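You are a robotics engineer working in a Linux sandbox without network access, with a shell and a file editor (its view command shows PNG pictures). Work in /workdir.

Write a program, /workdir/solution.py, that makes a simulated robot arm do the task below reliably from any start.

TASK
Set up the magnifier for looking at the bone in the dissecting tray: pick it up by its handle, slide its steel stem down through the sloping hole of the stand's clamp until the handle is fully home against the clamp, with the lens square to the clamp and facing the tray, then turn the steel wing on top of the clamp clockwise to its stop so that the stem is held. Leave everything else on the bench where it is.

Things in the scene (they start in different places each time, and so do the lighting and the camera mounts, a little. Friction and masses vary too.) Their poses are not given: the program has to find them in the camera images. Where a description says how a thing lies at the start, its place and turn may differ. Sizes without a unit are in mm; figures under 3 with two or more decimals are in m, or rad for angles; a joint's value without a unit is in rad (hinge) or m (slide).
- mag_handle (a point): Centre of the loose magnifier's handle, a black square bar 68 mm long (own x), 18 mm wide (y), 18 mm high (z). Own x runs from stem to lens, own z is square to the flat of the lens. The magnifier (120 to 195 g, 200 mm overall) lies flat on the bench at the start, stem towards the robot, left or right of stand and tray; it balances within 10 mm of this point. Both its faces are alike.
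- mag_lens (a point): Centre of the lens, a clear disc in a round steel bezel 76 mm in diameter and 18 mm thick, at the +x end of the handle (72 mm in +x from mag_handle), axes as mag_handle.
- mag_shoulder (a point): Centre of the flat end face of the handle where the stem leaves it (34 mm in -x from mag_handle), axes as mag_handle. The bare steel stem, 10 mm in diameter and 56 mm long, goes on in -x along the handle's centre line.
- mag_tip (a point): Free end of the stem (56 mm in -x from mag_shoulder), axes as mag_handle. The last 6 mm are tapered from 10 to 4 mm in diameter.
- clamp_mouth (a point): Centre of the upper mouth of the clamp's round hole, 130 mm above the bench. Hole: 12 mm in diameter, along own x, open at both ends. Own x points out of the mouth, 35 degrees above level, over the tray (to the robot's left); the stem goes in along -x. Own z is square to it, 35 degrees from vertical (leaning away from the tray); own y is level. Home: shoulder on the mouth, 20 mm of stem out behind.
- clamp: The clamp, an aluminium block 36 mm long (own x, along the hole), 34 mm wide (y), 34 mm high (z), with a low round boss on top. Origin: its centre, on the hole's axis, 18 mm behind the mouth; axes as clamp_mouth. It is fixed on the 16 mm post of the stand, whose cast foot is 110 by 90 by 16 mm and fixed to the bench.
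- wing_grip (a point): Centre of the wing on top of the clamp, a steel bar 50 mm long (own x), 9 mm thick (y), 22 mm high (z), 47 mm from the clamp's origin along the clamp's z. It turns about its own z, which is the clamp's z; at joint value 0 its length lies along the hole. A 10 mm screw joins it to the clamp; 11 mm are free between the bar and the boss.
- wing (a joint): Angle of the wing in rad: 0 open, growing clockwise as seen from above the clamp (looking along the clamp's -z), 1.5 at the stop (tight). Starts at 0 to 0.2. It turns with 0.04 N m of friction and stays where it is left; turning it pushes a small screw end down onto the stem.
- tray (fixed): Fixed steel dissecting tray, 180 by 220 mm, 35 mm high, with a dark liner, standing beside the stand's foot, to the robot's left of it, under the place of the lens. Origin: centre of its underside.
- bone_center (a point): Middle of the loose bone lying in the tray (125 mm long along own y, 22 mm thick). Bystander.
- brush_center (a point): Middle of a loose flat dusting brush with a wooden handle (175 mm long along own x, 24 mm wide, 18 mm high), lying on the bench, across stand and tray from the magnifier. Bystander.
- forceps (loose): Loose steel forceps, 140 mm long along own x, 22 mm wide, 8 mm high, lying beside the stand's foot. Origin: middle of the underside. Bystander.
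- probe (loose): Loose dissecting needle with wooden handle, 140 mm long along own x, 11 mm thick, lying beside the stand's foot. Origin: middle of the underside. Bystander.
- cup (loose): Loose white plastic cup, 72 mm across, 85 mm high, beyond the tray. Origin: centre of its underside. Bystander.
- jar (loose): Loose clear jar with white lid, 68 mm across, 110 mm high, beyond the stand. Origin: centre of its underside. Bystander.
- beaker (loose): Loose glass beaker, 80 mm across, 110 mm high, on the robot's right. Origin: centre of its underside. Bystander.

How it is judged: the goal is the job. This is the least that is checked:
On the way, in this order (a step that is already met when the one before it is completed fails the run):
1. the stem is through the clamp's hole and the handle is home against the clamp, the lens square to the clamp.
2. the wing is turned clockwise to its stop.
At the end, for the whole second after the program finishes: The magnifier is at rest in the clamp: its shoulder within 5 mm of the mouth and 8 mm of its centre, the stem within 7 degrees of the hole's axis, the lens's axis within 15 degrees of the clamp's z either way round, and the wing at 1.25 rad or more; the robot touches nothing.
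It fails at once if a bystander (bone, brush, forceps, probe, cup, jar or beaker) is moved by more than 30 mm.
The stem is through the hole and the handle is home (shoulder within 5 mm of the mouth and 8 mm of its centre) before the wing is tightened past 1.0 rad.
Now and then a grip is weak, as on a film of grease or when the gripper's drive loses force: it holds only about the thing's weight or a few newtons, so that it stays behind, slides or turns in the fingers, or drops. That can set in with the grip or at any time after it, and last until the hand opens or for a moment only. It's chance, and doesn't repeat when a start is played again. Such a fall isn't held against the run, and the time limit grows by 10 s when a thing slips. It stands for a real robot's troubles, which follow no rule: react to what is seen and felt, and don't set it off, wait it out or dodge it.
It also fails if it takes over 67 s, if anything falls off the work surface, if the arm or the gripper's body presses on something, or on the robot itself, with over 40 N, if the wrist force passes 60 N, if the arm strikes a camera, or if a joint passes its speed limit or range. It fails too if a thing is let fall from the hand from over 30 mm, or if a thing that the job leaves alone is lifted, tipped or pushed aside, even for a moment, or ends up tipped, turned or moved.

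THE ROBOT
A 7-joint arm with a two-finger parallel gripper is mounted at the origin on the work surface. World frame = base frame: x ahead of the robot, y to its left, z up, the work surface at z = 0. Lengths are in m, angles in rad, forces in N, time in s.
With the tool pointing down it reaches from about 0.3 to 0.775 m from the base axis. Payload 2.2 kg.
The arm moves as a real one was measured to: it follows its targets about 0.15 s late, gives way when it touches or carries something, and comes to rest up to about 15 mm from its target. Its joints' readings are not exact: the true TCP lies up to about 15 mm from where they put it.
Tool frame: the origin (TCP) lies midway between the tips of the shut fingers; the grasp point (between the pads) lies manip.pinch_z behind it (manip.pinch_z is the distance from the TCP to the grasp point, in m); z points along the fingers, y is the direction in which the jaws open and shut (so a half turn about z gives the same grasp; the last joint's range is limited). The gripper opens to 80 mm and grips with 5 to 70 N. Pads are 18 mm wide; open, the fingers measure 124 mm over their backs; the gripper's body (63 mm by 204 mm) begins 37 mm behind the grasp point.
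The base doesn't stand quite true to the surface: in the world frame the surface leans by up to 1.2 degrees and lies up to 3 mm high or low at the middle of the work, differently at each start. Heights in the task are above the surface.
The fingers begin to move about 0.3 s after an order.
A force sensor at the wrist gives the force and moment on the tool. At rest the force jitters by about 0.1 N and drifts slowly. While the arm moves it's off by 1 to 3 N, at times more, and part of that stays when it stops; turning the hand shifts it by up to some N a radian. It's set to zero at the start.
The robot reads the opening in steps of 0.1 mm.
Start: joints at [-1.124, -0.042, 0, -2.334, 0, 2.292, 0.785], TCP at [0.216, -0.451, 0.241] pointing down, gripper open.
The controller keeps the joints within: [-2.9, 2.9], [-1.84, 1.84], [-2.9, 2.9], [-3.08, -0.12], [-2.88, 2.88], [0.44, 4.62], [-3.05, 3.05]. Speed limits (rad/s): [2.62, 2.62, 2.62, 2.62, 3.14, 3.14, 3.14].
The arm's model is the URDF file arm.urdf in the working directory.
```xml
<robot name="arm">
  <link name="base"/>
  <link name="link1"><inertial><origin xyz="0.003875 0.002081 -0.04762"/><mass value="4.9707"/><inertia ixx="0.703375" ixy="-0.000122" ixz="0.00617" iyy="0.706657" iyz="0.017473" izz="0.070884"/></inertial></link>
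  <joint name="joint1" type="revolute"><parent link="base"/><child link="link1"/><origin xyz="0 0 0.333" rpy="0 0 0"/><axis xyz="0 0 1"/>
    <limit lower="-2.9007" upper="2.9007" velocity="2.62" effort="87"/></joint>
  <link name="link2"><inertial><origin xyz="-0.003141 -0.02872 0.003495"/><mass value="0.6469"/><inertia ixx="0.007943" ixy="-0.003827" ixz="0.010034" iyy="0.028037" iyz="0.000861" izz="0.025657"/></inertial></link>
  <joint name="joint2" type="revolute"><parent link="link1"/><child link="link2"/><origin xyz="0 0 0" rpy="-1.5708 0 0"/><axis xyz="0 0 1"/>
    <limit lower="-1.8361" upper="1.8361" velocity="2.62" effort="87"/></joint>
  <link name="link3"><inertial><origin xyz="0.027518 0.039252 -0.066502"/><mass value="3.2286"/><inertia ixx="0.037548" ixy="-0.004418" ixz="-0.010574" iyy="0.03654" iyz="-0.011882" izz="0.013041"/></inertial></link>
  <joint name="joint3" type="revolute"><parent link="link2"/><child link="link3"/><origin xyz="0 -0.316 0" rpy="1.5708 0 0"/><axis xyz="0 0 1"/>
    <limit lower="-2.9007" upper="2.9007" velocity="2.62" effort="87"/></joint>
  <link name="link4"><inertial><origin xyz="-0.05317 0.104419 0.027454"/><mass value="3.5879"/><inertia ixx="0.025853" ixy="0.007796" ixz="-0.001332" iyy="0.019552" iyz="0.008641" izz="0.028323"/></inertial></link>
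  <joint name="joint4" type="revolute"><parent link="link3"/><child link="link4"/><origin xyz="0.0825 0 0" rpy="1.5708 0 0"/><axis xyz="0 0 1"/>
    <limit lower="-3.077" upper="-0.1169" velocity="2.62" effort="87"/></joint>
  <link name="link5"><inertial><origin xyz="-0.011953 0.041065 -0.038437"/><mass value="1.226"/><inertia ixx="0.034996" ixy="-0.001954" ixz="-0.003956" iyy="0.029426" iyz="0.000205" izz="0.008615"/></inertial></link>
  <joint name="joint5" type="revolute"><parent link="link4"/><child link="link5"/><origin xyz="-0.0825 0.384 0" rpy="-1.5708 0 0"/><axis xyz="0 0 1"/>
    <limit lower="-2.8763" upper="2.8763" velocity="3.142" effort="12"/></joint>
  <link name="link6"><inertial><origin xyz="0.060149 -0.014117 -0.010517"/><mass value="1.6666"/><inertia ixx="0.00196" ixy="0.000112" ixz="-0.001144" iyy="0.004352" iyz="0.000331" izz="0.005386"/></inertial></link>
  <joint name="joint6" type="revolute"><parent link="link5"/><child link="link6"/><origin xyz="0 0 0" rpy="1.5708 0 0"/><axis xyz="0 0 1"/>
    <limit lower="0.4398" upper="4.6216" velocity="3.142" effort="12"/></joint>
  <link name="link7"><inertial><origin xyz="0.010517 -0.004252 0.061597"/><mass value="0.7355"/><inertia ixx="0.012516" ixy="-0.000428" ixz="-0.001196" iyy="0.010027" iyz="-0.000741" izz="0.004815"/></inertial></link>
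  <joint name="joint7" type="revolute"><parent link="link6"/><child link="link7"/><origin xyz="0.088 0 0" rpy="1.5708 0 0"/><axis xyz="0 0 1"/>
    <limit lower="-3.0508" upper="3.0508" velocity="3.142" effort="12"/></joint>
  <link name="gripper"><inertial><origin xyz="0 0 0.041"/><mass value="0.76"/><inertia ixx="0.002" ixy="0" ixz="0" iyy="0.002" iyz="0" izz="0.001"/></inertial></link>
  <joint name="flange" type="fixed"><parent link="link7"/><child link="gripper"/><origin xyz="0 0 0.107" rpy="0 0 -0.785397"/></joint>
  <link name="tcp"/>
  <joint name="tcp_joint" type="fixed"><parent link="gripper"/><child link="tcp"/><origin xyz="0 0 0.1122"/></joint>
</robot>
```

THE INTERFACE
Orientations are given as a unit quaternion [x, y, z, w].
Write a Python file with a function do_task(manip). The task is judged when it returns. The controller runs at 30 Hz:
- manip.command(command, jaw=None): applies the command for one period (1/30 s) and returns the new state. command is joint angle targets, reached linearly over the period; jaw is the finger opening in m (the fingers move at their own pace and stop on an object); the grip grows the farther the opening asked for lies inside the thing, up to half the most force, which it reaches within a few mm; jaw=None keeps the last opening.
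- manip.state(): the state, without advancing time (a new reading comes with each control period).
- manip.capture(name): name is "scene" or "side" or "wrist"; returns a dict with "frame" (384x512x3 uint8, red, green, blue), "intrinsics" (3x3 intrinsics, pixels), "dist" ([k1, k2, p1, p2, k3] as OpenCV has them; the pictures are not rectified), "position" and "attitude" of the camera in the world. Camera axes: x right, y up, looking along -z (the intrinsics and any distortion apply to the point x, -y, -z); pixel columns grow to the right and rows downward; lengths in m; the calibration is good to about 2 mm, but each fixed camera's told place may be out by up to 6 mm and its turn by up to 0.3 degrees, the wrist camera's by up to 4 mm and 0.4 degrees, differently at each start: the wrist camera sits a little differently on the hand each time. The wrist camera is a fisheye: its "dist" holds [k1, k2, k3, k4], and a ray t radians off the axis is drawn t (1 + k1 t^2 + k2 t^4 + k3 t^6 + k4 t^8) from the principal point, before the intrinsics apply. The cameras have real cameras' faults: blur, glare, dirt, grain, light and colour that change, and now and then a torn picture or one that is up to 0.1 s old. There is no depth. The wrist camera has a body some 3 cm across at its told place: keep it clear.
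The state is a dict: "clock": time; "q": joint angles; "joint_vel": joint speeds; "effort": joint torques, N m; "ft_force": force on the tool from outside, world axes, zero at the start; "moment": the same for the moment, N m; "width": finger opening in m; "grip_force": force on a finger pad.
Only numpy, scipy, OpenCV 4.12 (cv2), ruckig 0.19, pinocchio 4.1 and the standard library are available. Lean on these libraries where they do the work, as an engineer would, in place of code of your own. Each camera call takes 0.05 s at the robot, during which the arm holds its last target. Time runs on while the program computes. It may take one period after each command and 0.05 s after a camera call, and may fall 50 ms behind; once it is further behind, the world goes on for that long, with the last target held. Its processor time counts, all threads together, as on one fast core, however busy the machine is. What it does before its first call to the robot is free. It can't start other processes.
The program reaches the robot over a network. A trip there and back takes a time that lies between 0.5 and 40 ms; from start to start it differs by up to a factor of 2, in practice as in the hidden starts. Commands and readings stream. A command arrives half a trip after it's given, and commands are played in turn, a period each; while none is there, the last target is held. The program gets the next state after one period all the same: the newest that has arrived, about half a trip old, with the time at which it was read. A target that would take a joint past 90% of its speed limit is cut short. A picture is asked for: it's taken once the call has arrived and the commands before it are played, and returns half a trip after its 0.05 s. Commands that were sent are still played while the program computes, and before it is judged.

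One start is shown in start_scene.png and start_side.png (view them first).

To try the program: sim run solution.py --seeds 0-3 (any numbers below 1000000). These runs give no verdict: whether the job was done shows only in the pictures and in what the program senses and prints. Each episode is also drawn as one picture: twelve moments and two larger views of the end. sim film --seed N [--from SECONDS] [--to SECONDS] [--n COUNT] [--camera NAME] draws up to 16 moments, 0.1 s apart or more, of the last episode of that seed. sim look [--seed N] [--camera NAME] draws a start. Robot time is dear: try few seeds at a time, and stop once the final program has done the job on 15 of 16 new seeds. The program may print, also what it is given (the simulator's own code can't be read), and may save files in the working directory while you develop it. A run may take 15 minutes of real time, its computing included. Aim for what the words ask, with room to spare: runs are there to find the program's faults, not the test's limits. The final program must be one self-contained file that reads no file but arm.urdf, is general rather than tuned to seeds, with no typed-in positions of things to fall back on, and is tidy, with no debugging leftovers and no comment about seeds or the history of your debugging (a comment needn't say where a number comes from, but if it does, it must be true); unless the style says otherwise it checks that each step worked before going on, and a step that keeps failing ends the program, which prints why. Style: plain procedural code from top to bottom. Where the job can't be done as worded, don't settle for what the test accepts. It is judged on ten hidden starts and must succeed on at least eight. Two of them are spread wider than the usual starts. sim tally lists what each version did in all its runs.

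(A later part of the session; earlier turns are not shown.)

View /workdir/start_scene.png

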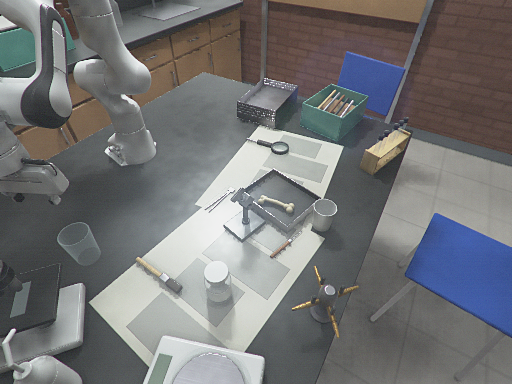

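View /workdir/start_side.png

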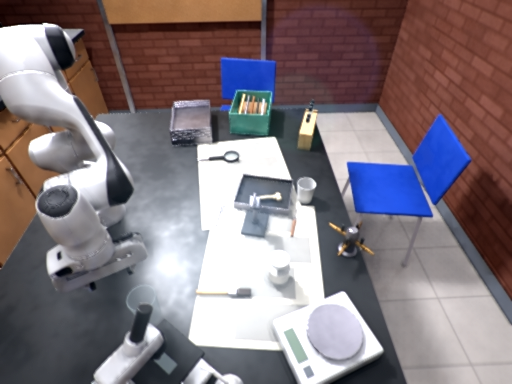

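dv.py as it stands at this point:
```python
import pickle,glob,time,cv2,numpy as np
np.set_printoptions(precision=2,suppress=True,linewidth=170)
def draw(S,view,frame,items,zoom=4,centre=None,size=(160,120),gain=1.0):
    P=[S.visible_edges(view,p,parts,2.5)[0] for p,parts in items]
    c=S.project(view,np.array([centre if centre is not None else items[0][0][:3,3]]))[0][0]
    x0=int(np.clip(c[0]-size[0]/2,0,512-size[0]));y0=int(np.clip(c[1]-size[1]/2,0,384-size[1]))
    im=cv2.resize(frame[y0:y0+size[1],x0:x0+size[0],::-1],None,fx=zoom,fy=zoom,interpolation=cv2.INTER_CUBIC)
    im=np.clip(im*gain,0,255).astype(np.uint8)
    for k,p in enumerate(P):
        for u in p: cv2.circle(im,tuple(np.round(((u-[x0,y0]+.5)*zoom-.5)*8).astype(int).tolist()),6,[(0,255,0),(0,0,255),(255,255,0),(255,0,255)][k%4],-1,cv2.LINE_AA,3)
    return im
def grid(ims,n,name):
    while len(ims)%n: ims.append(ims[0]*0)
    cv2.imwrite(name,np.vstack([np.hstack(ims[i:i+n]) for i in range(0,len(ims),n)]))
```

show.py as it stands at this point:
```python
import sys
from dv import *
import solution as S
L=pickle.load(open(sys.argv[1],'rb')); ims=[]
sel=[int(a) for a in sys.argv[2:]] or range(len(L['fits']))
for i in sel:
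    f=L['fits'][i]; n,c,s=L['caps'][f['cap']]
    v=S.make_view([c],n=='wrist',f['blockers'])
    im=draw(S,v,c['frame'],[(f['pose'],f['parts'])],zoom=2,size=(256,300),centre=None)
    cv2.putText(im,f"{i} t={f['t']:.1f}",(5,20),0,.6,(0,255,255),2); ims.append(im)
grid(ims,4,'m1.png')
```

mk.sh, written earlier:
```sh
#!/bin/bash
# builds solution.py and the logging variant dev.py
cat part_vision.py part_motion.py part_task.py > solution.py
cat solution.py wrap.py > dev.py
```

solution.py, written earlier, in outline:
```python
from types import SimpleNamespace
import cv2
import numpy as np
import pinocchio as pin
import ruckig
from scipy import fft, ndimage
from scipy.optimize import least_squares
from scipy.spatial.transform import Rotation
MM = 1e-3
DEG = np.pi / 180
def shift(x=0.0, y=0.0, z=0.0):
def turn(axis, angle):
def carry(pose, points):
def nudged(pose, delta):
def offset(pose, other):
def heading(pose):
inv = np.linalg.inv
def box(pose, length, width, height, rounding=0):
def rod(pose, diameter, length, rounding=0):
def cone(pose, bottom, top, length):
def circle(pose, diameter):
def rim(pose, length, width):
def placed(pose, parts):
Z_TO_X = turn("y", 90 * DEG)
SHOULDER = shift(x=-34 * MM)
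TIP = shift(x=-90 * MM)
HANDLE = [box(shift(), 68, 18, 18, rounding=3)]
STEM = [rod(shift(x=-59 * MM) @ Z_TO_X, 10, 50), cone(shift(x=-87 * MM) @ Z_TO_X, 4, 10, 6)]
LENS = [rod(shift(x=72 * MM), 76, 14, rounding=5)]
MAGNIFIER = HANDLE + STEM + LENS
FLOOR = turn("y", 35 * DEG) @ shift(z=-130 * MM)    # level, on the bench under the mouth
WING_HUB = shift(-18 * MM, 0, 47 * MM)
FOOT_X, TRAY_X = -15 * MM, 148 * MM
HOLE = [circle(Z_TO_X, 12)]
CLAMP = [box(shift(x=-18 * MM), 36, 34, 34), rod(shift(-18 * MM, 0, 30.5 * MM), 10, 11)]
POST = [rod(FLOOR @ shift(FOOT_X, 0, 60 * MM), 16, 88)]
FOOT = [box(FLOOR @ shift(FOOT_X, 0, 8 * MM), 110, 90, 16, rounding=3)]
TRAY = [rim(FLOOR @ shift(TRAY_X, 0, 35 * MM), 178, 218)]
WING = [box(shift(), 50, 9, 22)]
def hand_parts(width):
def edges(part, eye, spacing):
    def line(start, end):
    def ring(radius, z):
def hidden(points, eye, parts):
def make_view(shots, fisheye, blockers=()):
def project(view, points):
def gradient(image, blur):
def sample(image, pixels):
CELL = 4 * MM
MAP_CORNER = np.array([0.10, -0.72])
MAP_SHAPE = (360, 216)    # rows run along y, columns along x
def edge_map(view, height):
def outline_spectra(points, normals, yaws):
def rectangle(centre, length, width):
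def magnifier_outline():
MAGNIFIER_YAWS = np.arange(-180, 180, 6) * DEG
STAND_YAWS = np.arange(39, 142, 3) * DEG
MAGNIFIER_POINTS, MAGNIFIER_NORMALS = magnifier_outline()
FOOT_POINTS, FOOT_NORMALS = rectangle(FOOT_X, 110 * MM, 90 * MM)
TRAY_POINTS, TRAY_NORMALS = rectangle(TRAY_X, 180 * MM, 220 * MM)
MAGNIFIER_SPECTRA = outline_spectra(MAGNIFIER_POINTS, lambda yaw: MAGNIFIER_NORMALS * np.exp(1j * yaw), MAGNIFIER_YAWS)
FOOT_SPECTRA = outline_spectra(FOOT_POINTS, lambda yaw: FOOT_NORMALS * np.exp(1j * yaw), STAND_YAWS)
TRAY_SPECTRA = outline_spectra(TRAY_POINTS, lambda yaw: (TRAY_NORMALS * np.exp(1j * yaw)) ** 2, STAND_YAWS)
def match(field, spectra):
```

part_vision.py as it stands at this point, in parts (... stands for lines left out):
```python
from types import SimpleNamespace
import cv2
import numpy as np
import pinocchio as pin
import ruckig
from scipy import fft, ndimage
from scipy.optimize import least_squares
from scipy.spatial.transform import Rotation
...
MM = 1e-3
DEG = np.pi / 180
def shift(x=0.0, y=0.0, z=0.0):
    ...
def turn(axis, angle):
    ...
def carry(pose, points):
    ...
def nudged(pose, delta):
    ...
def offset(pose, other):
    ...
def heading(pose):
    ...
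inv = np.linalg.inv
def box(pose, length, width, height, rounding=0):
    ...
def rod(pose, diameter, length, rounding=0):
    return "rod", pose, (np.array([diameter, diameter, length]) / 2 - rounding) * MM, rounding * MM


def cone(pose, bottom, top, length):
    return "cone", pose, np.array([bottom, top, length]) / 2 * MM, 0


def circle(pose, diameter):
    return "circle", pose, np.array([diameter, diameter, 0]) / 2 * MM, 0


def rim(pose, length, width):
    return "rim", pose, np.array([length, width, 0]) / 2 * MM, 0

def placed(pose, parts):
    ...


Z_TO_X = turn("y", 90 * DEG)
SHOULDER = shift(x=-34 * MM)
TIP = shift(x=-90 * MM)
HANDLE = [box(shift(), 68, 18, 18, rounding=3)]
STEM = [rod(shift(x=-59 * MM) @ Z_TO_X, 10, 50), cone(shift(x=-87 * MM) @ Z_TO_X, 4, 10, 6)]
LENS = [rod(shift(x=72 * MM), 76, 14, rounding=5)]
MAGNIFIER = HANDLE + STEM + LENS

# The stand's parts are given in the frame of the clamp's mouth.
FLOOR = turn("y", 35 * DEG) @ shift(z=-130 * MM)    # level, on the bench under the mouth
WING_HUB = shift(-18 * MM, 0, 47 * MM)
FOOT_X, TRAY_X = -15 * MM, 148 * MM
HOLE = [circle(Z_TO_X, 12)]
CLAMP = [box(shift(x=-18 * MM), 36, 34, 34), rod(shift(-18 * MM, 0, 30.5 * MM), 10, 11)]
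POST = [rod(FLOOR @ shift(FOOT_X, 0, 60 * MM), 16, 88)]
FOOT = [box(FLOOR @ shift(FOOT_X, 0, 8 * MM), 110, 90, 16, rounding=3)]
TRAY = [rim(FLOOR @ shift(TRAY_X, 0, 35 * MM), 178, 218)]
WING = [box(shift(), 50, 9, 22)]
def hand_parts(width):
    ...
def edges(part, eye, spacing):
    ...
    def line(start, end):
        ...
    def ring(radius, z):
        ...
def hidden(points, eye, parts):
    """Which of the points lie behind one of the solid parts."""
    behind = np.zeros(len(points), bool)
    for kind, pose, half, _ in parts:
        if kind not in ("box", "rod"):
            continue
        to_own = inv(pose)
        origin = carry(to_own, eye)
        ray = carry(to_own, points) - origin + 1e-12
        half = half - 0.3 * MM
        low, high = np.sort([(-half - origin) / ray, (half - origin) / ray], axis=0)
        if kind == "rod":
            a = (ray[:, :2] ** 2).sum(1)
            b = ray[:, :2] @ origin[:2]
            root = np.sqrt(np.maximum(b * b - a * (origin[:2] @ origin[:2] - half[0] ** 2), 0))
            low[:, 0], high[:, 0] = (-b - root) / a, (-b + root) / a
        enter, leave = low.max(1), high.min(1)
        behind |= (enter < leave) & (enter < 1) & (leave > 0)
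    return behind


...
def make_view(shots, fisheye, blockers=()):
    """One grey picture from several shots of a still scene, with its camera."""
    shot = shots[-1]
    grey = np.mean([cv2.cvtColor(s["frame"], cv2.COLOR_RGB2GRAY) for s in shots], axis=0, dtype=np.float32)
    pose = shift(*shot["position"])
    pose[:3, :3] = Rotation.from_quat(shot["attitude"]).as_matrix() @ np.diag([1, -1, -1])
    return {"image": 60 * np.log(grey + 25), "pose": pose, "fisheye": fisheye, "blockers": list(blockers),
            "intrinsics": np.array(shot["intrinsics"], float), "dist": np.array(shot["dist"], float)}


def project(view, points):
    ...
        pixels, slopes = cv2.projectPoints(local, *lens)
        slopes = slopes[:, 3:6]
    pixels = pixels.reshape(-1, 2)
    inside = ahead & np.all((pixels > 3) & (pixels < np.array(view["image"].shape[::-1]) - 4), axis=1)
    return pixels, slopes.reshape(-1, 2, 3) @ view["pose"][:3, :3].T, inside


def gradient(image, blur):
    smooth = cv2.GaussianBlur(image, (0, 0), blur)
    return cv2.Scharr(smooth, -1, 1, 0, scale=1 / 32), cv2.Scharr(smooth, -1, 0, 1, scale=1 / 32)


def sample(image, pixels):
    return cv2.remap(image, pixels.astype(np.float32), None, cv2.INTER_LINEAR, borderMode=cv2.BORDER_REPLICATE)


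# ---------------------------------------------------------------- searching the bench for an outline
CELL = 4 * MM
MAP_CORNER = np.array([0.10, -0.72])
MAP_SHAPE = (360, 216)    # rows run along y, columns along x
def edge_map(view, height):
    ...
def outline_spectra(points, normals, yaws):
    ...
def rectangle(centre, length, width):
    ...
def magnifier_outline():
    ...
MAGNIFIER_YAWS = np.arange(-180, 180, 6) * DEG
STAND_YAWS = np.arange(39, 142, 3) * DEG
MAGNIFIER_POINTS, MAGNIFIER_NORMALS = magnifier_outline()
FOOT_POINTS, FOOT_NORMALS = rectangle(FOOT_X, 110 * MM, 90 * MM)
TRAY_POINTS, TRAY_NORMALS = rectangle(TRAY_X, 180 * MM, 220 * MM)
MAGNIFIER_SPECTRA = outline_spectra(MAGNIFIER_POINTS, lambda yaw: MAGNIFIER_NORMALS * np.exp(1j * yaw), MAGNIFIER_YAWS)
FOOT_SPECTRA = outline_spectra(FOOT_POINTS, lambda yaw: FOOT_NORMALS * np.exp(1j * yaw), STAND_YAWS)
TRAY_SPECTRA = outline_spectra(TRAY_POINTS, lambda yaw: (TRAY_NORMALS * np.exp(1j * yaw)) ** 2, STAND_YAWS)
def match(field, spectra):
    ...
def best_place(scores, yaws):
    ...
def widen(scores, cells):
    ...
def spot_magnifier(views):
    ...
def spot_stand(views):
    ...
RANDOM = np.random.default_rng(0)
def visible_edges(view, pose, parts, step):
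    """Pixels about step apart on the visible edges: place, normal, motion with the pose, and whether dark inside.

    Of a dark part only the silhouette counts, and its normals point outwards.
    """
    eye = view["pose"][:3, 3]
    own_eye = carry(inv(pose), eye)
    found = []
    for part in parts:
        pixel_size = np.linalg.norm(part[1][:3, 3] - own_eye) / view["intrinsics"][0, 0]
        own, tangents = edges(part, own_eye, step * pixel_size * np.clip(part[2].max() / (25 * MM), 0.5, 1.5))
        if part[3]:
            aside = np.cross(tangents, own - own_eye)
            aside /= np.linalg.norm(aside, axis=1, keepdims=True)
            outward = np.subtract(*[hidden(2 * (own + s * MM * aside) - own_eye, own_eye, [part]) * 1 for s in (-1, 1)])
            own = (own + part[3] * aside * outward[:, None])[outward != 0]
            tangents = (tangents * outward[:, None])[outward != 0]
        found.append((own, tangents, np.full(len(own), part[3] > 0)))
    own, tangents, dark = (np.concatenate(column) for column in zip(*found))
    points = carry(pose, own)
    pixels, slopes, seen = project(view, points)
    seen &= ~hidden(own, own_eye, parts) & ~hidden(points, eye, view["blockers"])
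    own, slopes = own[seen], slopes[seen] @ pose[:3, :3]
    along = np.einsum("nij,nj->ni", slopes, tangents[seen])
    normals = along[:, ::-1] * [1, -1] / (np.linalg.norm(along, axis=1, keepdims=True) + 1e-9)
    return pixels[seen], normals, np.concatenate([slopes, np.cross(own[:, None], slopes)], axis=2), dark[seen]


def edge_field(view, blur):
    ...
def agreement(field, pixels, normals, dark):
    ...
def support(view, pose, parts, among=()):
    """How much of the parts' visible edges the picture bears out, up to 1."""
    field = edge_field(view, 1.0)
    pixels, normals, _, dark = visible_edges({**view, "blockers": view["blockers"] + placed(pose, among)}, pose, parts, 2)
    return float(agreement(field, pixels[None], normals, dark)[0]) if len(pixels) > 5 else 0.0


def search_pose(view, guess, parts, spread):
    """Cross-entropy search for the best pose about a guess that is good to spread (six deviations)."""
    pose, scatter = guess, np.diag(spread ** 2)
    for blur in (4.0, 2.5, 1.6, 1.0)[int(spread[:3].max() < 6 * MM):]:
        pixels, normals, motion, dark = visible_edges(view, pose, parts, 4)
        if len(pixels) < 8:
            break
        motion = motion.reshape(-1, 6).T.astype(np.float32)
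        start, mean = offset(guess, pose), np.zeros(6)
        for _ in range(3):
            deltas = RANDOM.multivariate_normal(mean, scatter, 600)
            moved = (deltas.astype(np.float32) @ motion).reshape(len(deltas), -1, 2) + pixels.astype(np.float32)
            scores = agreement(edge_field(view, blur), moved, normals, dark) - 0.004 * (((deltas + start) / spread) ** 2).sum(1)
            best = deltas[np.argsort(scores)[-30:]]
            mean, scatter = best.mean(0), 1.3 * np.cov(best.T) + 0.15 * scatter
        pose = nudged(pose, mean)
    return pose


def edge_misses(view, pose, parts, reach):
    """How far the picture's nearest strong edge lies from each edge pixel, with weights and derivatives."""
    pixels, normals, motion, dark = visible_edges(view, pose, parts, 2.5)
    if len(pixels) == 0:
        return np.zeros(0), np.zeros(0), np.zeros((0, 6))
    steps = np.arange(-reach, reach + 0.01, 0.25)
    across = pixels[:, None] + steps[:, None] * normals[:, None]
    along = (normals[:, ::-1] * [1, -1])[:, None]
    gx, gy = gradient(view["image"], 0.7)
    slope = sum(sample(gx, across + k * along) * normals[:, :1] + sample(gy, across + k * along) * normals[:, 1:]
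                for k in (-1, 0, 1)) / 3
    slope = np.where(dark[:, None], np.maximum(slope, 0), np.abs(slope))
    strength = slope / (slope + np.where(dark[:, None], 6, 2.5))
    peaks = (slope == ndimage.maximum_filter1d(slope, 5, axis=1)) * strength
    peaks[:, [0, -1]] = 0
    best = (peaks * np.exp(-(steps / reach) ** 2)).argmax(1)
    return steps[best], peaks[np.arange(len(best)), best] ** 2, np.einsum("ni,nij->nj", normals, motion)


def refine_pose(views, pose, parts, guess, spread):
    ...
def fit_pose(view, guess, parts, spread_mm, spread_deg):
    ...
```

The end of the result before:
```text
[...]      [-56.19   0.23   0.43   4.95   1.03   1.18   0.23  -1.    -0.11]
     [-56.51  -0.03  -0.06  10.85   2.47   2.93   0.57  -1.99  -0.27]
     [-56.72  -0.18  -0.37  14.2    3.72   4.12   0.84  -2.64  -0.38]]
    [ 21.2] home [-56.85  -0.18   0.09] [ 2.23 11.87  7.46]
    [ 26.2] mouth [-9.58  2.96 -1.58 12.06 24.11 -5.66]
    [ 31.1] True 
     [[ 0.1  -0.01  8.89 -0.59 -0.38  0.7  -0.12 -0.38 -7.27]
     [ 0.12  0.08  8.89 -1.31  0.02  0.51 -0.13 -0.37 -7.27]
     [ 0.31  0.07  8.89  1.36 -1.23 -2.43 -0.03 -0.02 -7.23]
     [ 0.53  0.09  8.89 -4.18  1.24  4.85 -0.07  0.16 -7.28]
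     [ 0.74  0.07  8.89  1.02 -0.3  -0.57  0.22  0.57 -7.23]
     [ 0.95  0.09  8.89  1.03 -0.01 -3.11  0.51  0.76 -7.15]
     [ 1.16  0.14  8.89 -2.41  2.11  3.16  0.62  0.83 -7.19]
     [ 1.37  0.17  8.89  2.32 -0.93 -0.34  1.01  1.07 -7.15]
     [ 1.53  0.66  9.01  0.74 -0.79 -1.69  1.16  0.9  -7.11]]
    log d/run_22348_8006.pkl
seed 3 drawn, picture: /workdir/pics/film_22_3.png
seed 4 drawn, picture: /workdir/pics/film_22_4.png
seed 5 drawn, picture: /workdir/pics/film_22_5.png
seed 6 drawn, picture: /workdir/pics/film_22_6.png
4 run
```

```bash
cd /workdir; cat > show.py <<'EOF'
import sys
from dv import *
import solution as S
ims=[]
for a in sys.argv[1:]:
  name,_,sel=a.partition(':'); L=pickle.load(open(glob.glob(f'd/run_*{name}.pkl')[-1],'rb'))
  for i in ([int(x) for x in sel.split(',')] if sel else range(len(L['fits']))):
    f=L['fits'][i]; n,c,s=L['caps'][f['cap']]
    v=S.make_view([c],n=='wrist',f['blockers'])
    px=S.visible_edges(v,f['pose'],f['parts'],2.5)[0]; lo,hi=px.min(0)-12,px.max(0)+12; w=int(min(384,max(hi-lo))); x0,y0=np.clip(((lo+hi-w)/2).astype(int),0,[512-w,384-w]); z=480/w
    im=cv2.resize(c['frame'][y0:y0+w,x0:x0+w,::-1],(480,480),interpolation=cv2.INTER_CUBIC)
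    for u in px: cv2.circle(im,tuple(np.round(((u-[x0,y0]+.5)*z-.5)*8).astype(int).tolist()),5,(0,255,0),-1,cv2.LINE_AA,3)
    cv2.putText(im,f"{name} {i} t={f['t']:.1f}",(5,20),0,.6,(0,255,255),2); ims.append(im)
grid(ims,4,'m1.png')
EOF
python3 show.py 9947:4,6,8,0 6939:4,6,7,0 7661:4,6,8,0 8006:4,6,8,0
```

View /workdir/m1.png

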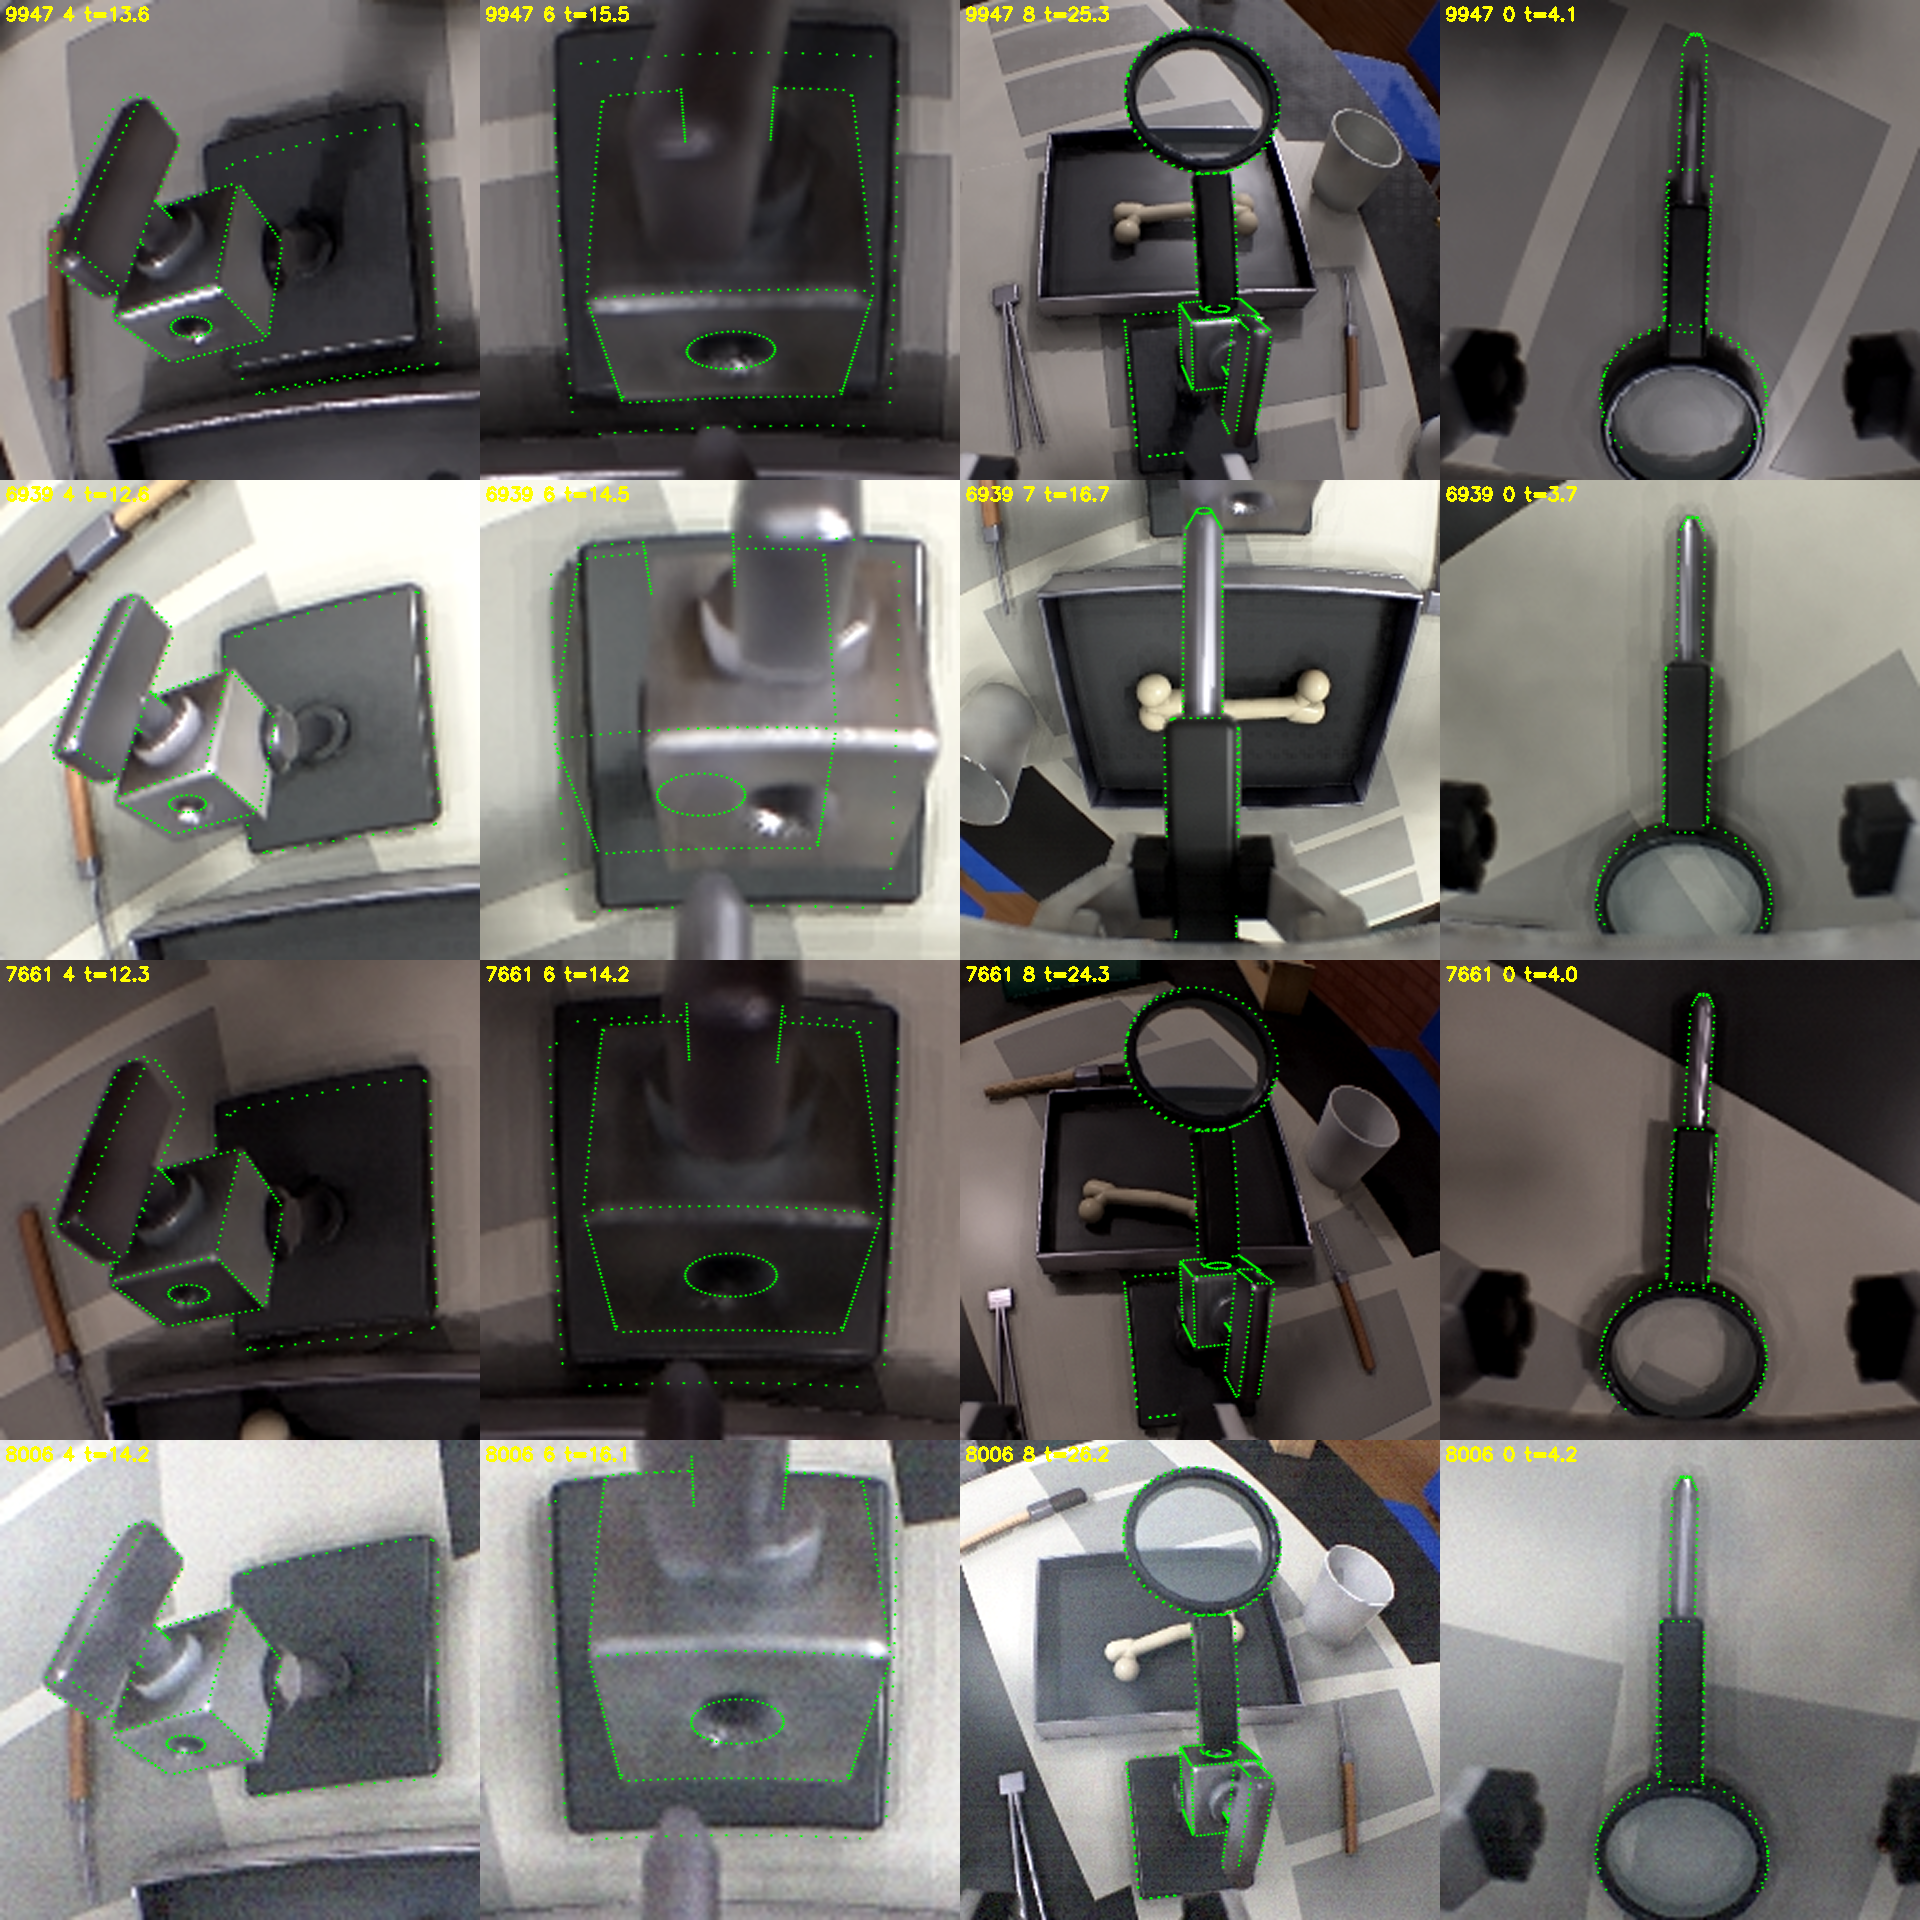

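```bash
cd /workdir; python3 - <<'EOF'
s=open('part_vision.py').read()
s=s.replace('''"image": 60 * np.log(grey + 25),''','''"image": grey,''')
s=s.replace('''def gradient(image, blur):
    smooth = cv2.GaussianBlur(image, (0, 0), blur)
    return cv2.Scharr(smooth, -1, 1, 0, scale=1 / 32), cv2.Scharr(smooth, -1, 0, 1, scale=1 / 32)''','''def gradient(image, blur):
    """The picture's slopes along columns and rows, relative to the brightness round about."""
    smooth = cv2.GaussianBlur(image, (0, 0), blur)
    gain = 60 / (cv2.GaussianBlur(image, (0, 0), 2 + 2 * blur) + 20)
    return gain * cv2.Scharr(smooth, -1, 1, 0, scale=1 / 32), gain * cv2.Scharr(smooth, -1, 0, 1, scale=1 / 32)''')
s=s.replace('''def circle(pose, diameter):
    return "circle", pose, np.array([diameter, diameter, 0]) / 2 * MM, 0''','''def circle(pose, diameter, rounding=0):
    return "circle", pose, np.array([diameter / 2 + rounding] * 2 + [0]) * MM, rounding * MM''')
s=s.replace('''            outward = np.subtract(*[hidden(2 * (own + s * MM * aside) - own_eye, own_eye, [part]) * 1 for s in (-1, 1)])
''','''            if part[0] == "circle":
                outward = np.sign(((part[1][:3, 3] - own) * aside).sum(1))
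            else:
                outward = np.subtract(*[hidden(2 * (own + s * MM * aside) - own_eye, own_eye, [part]) * 1 for s in (-1, 1)])
''')
s=s.replace('''    seen &= ~hidden(own, own_eye, parts) & ~hidden(points, eye, view["blockers"])''','''    seen &= ~hidden(own, own_eye, parts) & ~hidden(points, eye, view["blockers"])''')
s=s.replace('''        if kind not in ("box", "rod"):
            continue''','''        if kind not in ("box", "rod"):
            continue''')
s=s.replace("LENS = [rod(shift(x=72 * MM), 76, 14, rounding=5)]","LENS = [rod(shift(x=72 * MM), 75, 8, rounding=3.5), circle(shift(72 * MM, 0, 0.6 * MM), 60, rounding=3.5)]")
a=s.index('def search_pose'); b=s.index('def edge_misses')
s=s[:a]+'''def search_pose(view, guess, parts, spread):
    """The best pose about a guess that is good to spread (the standard deviations of its six components).

    Many random poses are tried on a blurred picture. The most promising ones then climb, on ever sharper pictures.
    """
    def rate(deltas, blur):
        moved = (deltas.reshape(-1, 6).astype(np.float32) @ motion).reshape(-1, *pixels.shape) + pixels
        fit = agreement(edge_field(view, blur), moved, normals, dark).reshape(deltas.shape[:-1])
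        return fit - 0.003 * (((deltas + start) / spread) ** 2).sum(-1)

    pose = guess
    for tries, climbers, blurs in ((8000, 40, (2.5, 2.5, 2.5, 1.6, 1.6, 1.6, 1.6)), (1500, 10, (1.6, 1.6, 1.0, 1.0, 1.0, 1.0))):
        pixels, normals, motion, dark = visible_edges(view, pose, parts, 5 if pose is guess else 3.5)
        if len(pixels) < 8:
            break
        # Scatters that move the edges by about a pixel in each direction, or by the spread where that is less.
        stiffness = np.einsum("ni,nij->nj", normals, motion)
        stiffness = stiffness.T @ stiffness / len(pixels)
        scatter = lambda reach: np.linalg.cholesky(inv(stiffness / reach ** 2 + np.diag(spread ** -2))).T
        pixels, motion, start = pixels.astype(np.float32), motion.reshape(-1, 6).T.astype(np.float32), offset(guess, pose)
        deltas = RANDOM.normal(size=(tries, 6)) @ (np.diag(1.2 * spread) if pose is guess else scatter(1.5))
        deltas = deltas[np.argsort(rate(deltas, blurs[0]))[-climbers:]]
        for blur in blurs:
            trials = deltas[:, None] + RANDOM.normal(size=(climbers, 50, 6)) @ scatter(0.4 * blur)
            trials[:, 0] = deltas
            scores = rate(trials, blur)
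            deltas = trials[np.arange(climbers), scores.argmax(1)]
        pose = nudged(pose, deltas[scores.max(1).argmax()])
    return pose


'''+s[b:]
s=s.replace('''    gx, gy = gradient(view["image"], 0.7)
''','''    gx, gy = view["slopes"]
''').replace('''"image": grey,''','''"image": grey, "slopes": gradient(grey, 0.7),''')
open('part_vision.py','w').write(s)
EOF
./mk.sh
cat > off.py <<'EOF'
from dv import *
import solution as S
from solution import *
def load(name):
    L=pickle.load(open(glob.glob(f'd/run_*{name}.pkl')[-1],'rb'))
    def view(i):
        f=L['fits'][i]; k=f['cap']; n,c,s=L['caps'][k]
        v=make_view([L['caps'][k-1][1],c],True,f['blockers']); v['frame']=c['frame']; v['hand']=tool_pose(s['q']); return v,f
    return L,view
def tile(v,items,txt='',sz=480):
    P=[visible_edges(v,p,parts,2.5)[0] for p,parts in items]; px=np.vstack(P); lo,hi=px.min(0)-12,px.max(0)+12; w=int(min(384,max(hi-lo))); x0,y0=np.clip(((lo+hi-w)/2).astype(int),0,[512-w,384-w]); z=sz/w
    cr=v['frame'][y0:y0+w,x0:x0+w,::-1]; im=cv2.resize(cr,(sz,sz),interpolation=cv2.INTER_CUBIC); im=np.clip(im*(230/np.percentile(cr,97)),0,255).astype(np.uint8)
    for k,px in enumerate(P):
      for u in px: cv2.circle(im,tuple(np.round(((u-[x0,y0]+.5)*z-.5)*8).astype(int).tolist()),5,[(0,255,0),(0,0,255),(255,255,0)][k],-1,cv2.LINE_AA,3)
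    cv2.putText(im,txt,(5,20),0,.6,(0,0,255),2); return im
def bias(v,p,parts):
    m,w,_=edge_misses(v,p,parts,2.5); return round(float((m*w).sum()/w.sum()),2)
EOF
cat > t4.py <<'EOF'
from off import *
ims=[]
WG=placed(WING_HUB @ turn("z", -0.1), WING)
for name in ['9947','6939','7661','8006']:
    L,view=load(name)
    v,f=view(4); t=time.process_time(); A=fit_pose(v,f['guess'],STAND+WG,12,[1.5,1.5,3]); t=time.process_time()-t
    tr=fit_pose(v,A,TRAY,[5,5,1],[.2,.2,2])
    print(name,'A',round(t,2),offset(f['pose'],A)*1e3,[round(support(v,A,p,STAND),2) for p in (CLAMP,HOLE,FOOT)],bias(v,A,FOOT),'tray',offset(A@FLOOR,tr@FLOOR)*1e3); ims.append(tile(v,[(A,STAND+WG)],name))
    print('   rep',np.std([offset(A,fit_pose(v,f['guess'],STAND+WG,12,[1.5,1.5,3]))*1e3 for _ in range(4)],0))
    v,f=view(6); B=fit_pose(v,A,STAND,4,1); print('   B',offset(A,B)*1e3,[round(support(v,B,p,STAND),2) for p in (CLAMP,HOLE,FOOT)],bias(v,B,FOOT)); ims.append(tile(v,[(B,STAND)],name))
    v,f=view(0); M=fit_pose(v,f['guess'],MAGNIFIER,[12,12,10],[1.2,1.2,4]); print('   M',offset(f['pose'],M)*1e3,[(round(support(v,M,p,MAGNIFIER),2),bias(v,M,p)) for p in (HANDLE,STEM,LENS[:1],LENS[1:])]); ims.append(tile(v,[(M,MAGNIFIER)],name))
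    v,f=view(3); H=fit_pose(v,f['guess'],HANDLE+STEM,[5,1,2],[.5,2,.5]); print('   H',offset(inv(GRASP),inv(v['hand'])@H)*1e3,bias(v,H,HANDLE)); ims.append(tile(v,[(H,HANDLE+STEM)],name))
grid(ims,4,'m1.png')
EOF
OMP_NUM_THREADS=1 python3 t4.py
```

View /workdir/m1.png

```text
9947 A 0.19 [ -2.38  -2.32  -3.32   4.58 -15.12 -10.61] [0.43, 0.37, 0.37] 0.53 tray [-18.52 -12.29 -12.15  -3.28   2.3    2.82]
   rep [0.2  0.15 0.27 0.92 0.83 1.79]
   B [  3.71   3.41   0.7  -52.67  27.11  18.33] [0.44, 0.48, 0.38] 0.07
   M [ 3.13  0.06  7.98  0.05  0.3  -0.18] [(0.65, -0.33), (0.51, 0.04), (0.45, 0.05), (0.36, 0.6)]
   H [ 12.03  -0.21   2.67  -0.9  -48.    25.95] -0.01
6939 A 0.15 [ 0.37  0.44  0.46 -0.96  3.6   1.8 ] [0.42, 0.35, 0.54] 0.67 tray [  5.26  -0.02   3.34   6.24  -0.96 -11.2 ]
   rep [0.48 0.45 0.71 0.55 0.77 2.57]
   B [  6.07   8.96   4.07 -21.29  24.71  20.28] [0.49, 0.08, 0.54] -0.42
   M [-1.59 -0.22  1.91 -2.32 -0.65 11.75] [(0.63, 0.03), (0.39, -0.12), (0.43, 0.66), (0.67, -0.34)]
   H [ -5.55  -0.59  -2.77   1.86 -17.85   3.65] 0.18
7661 A 0.14 [  1.52   1.17   0.81 -11.58  58.44  -6.05] [0.56, -0.09, 0.49] -0.05 tray [  0.58   3.25   1.35  16.42  -4.62 -24.93]
   rep [0.02 0.02 0.05 0.13 0.24 0.25]
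   B [  1.05   3.76   5.12  -7.4  -31.23  14.64] [0.27, 0.36, 0.51] -0.38
   M [ -1.57  -0.1    0.63  -1.55 -16.42   9.29] [(0.64, -0.07), (0.44, -0.3), (0.55, 0.51), (0.57, -1.25)]
   H [ 0.41  0.35  1.37  0.73  5.67 -5.9 ] 0.15
8006 A 0.13 [ 0.65  0.58  0.55 -3.65  4.14  0.02] [0.4, 0.41, 0.6] 0.07 tray [ 8.04  7.29  4.6  -2.7   0.32  3.88]
   rep [0.01 0.01 0.   0.13 0.1  0.45]
   B [ 2.7   5.2   1.77  2.84  5.65 17.74] [0.44, 0.04, 0.44] -0.82
   M [-1.83 -0.03 -0.2  -6.07 -5.32 -0.79] [(0.6, -0.07), (0.36, -0.0), (0.43, 0.48), (0.58, -0.81)]
   H [-3.01  0.62  3.9   3.65 -6.31 -1.53] -0.08
```

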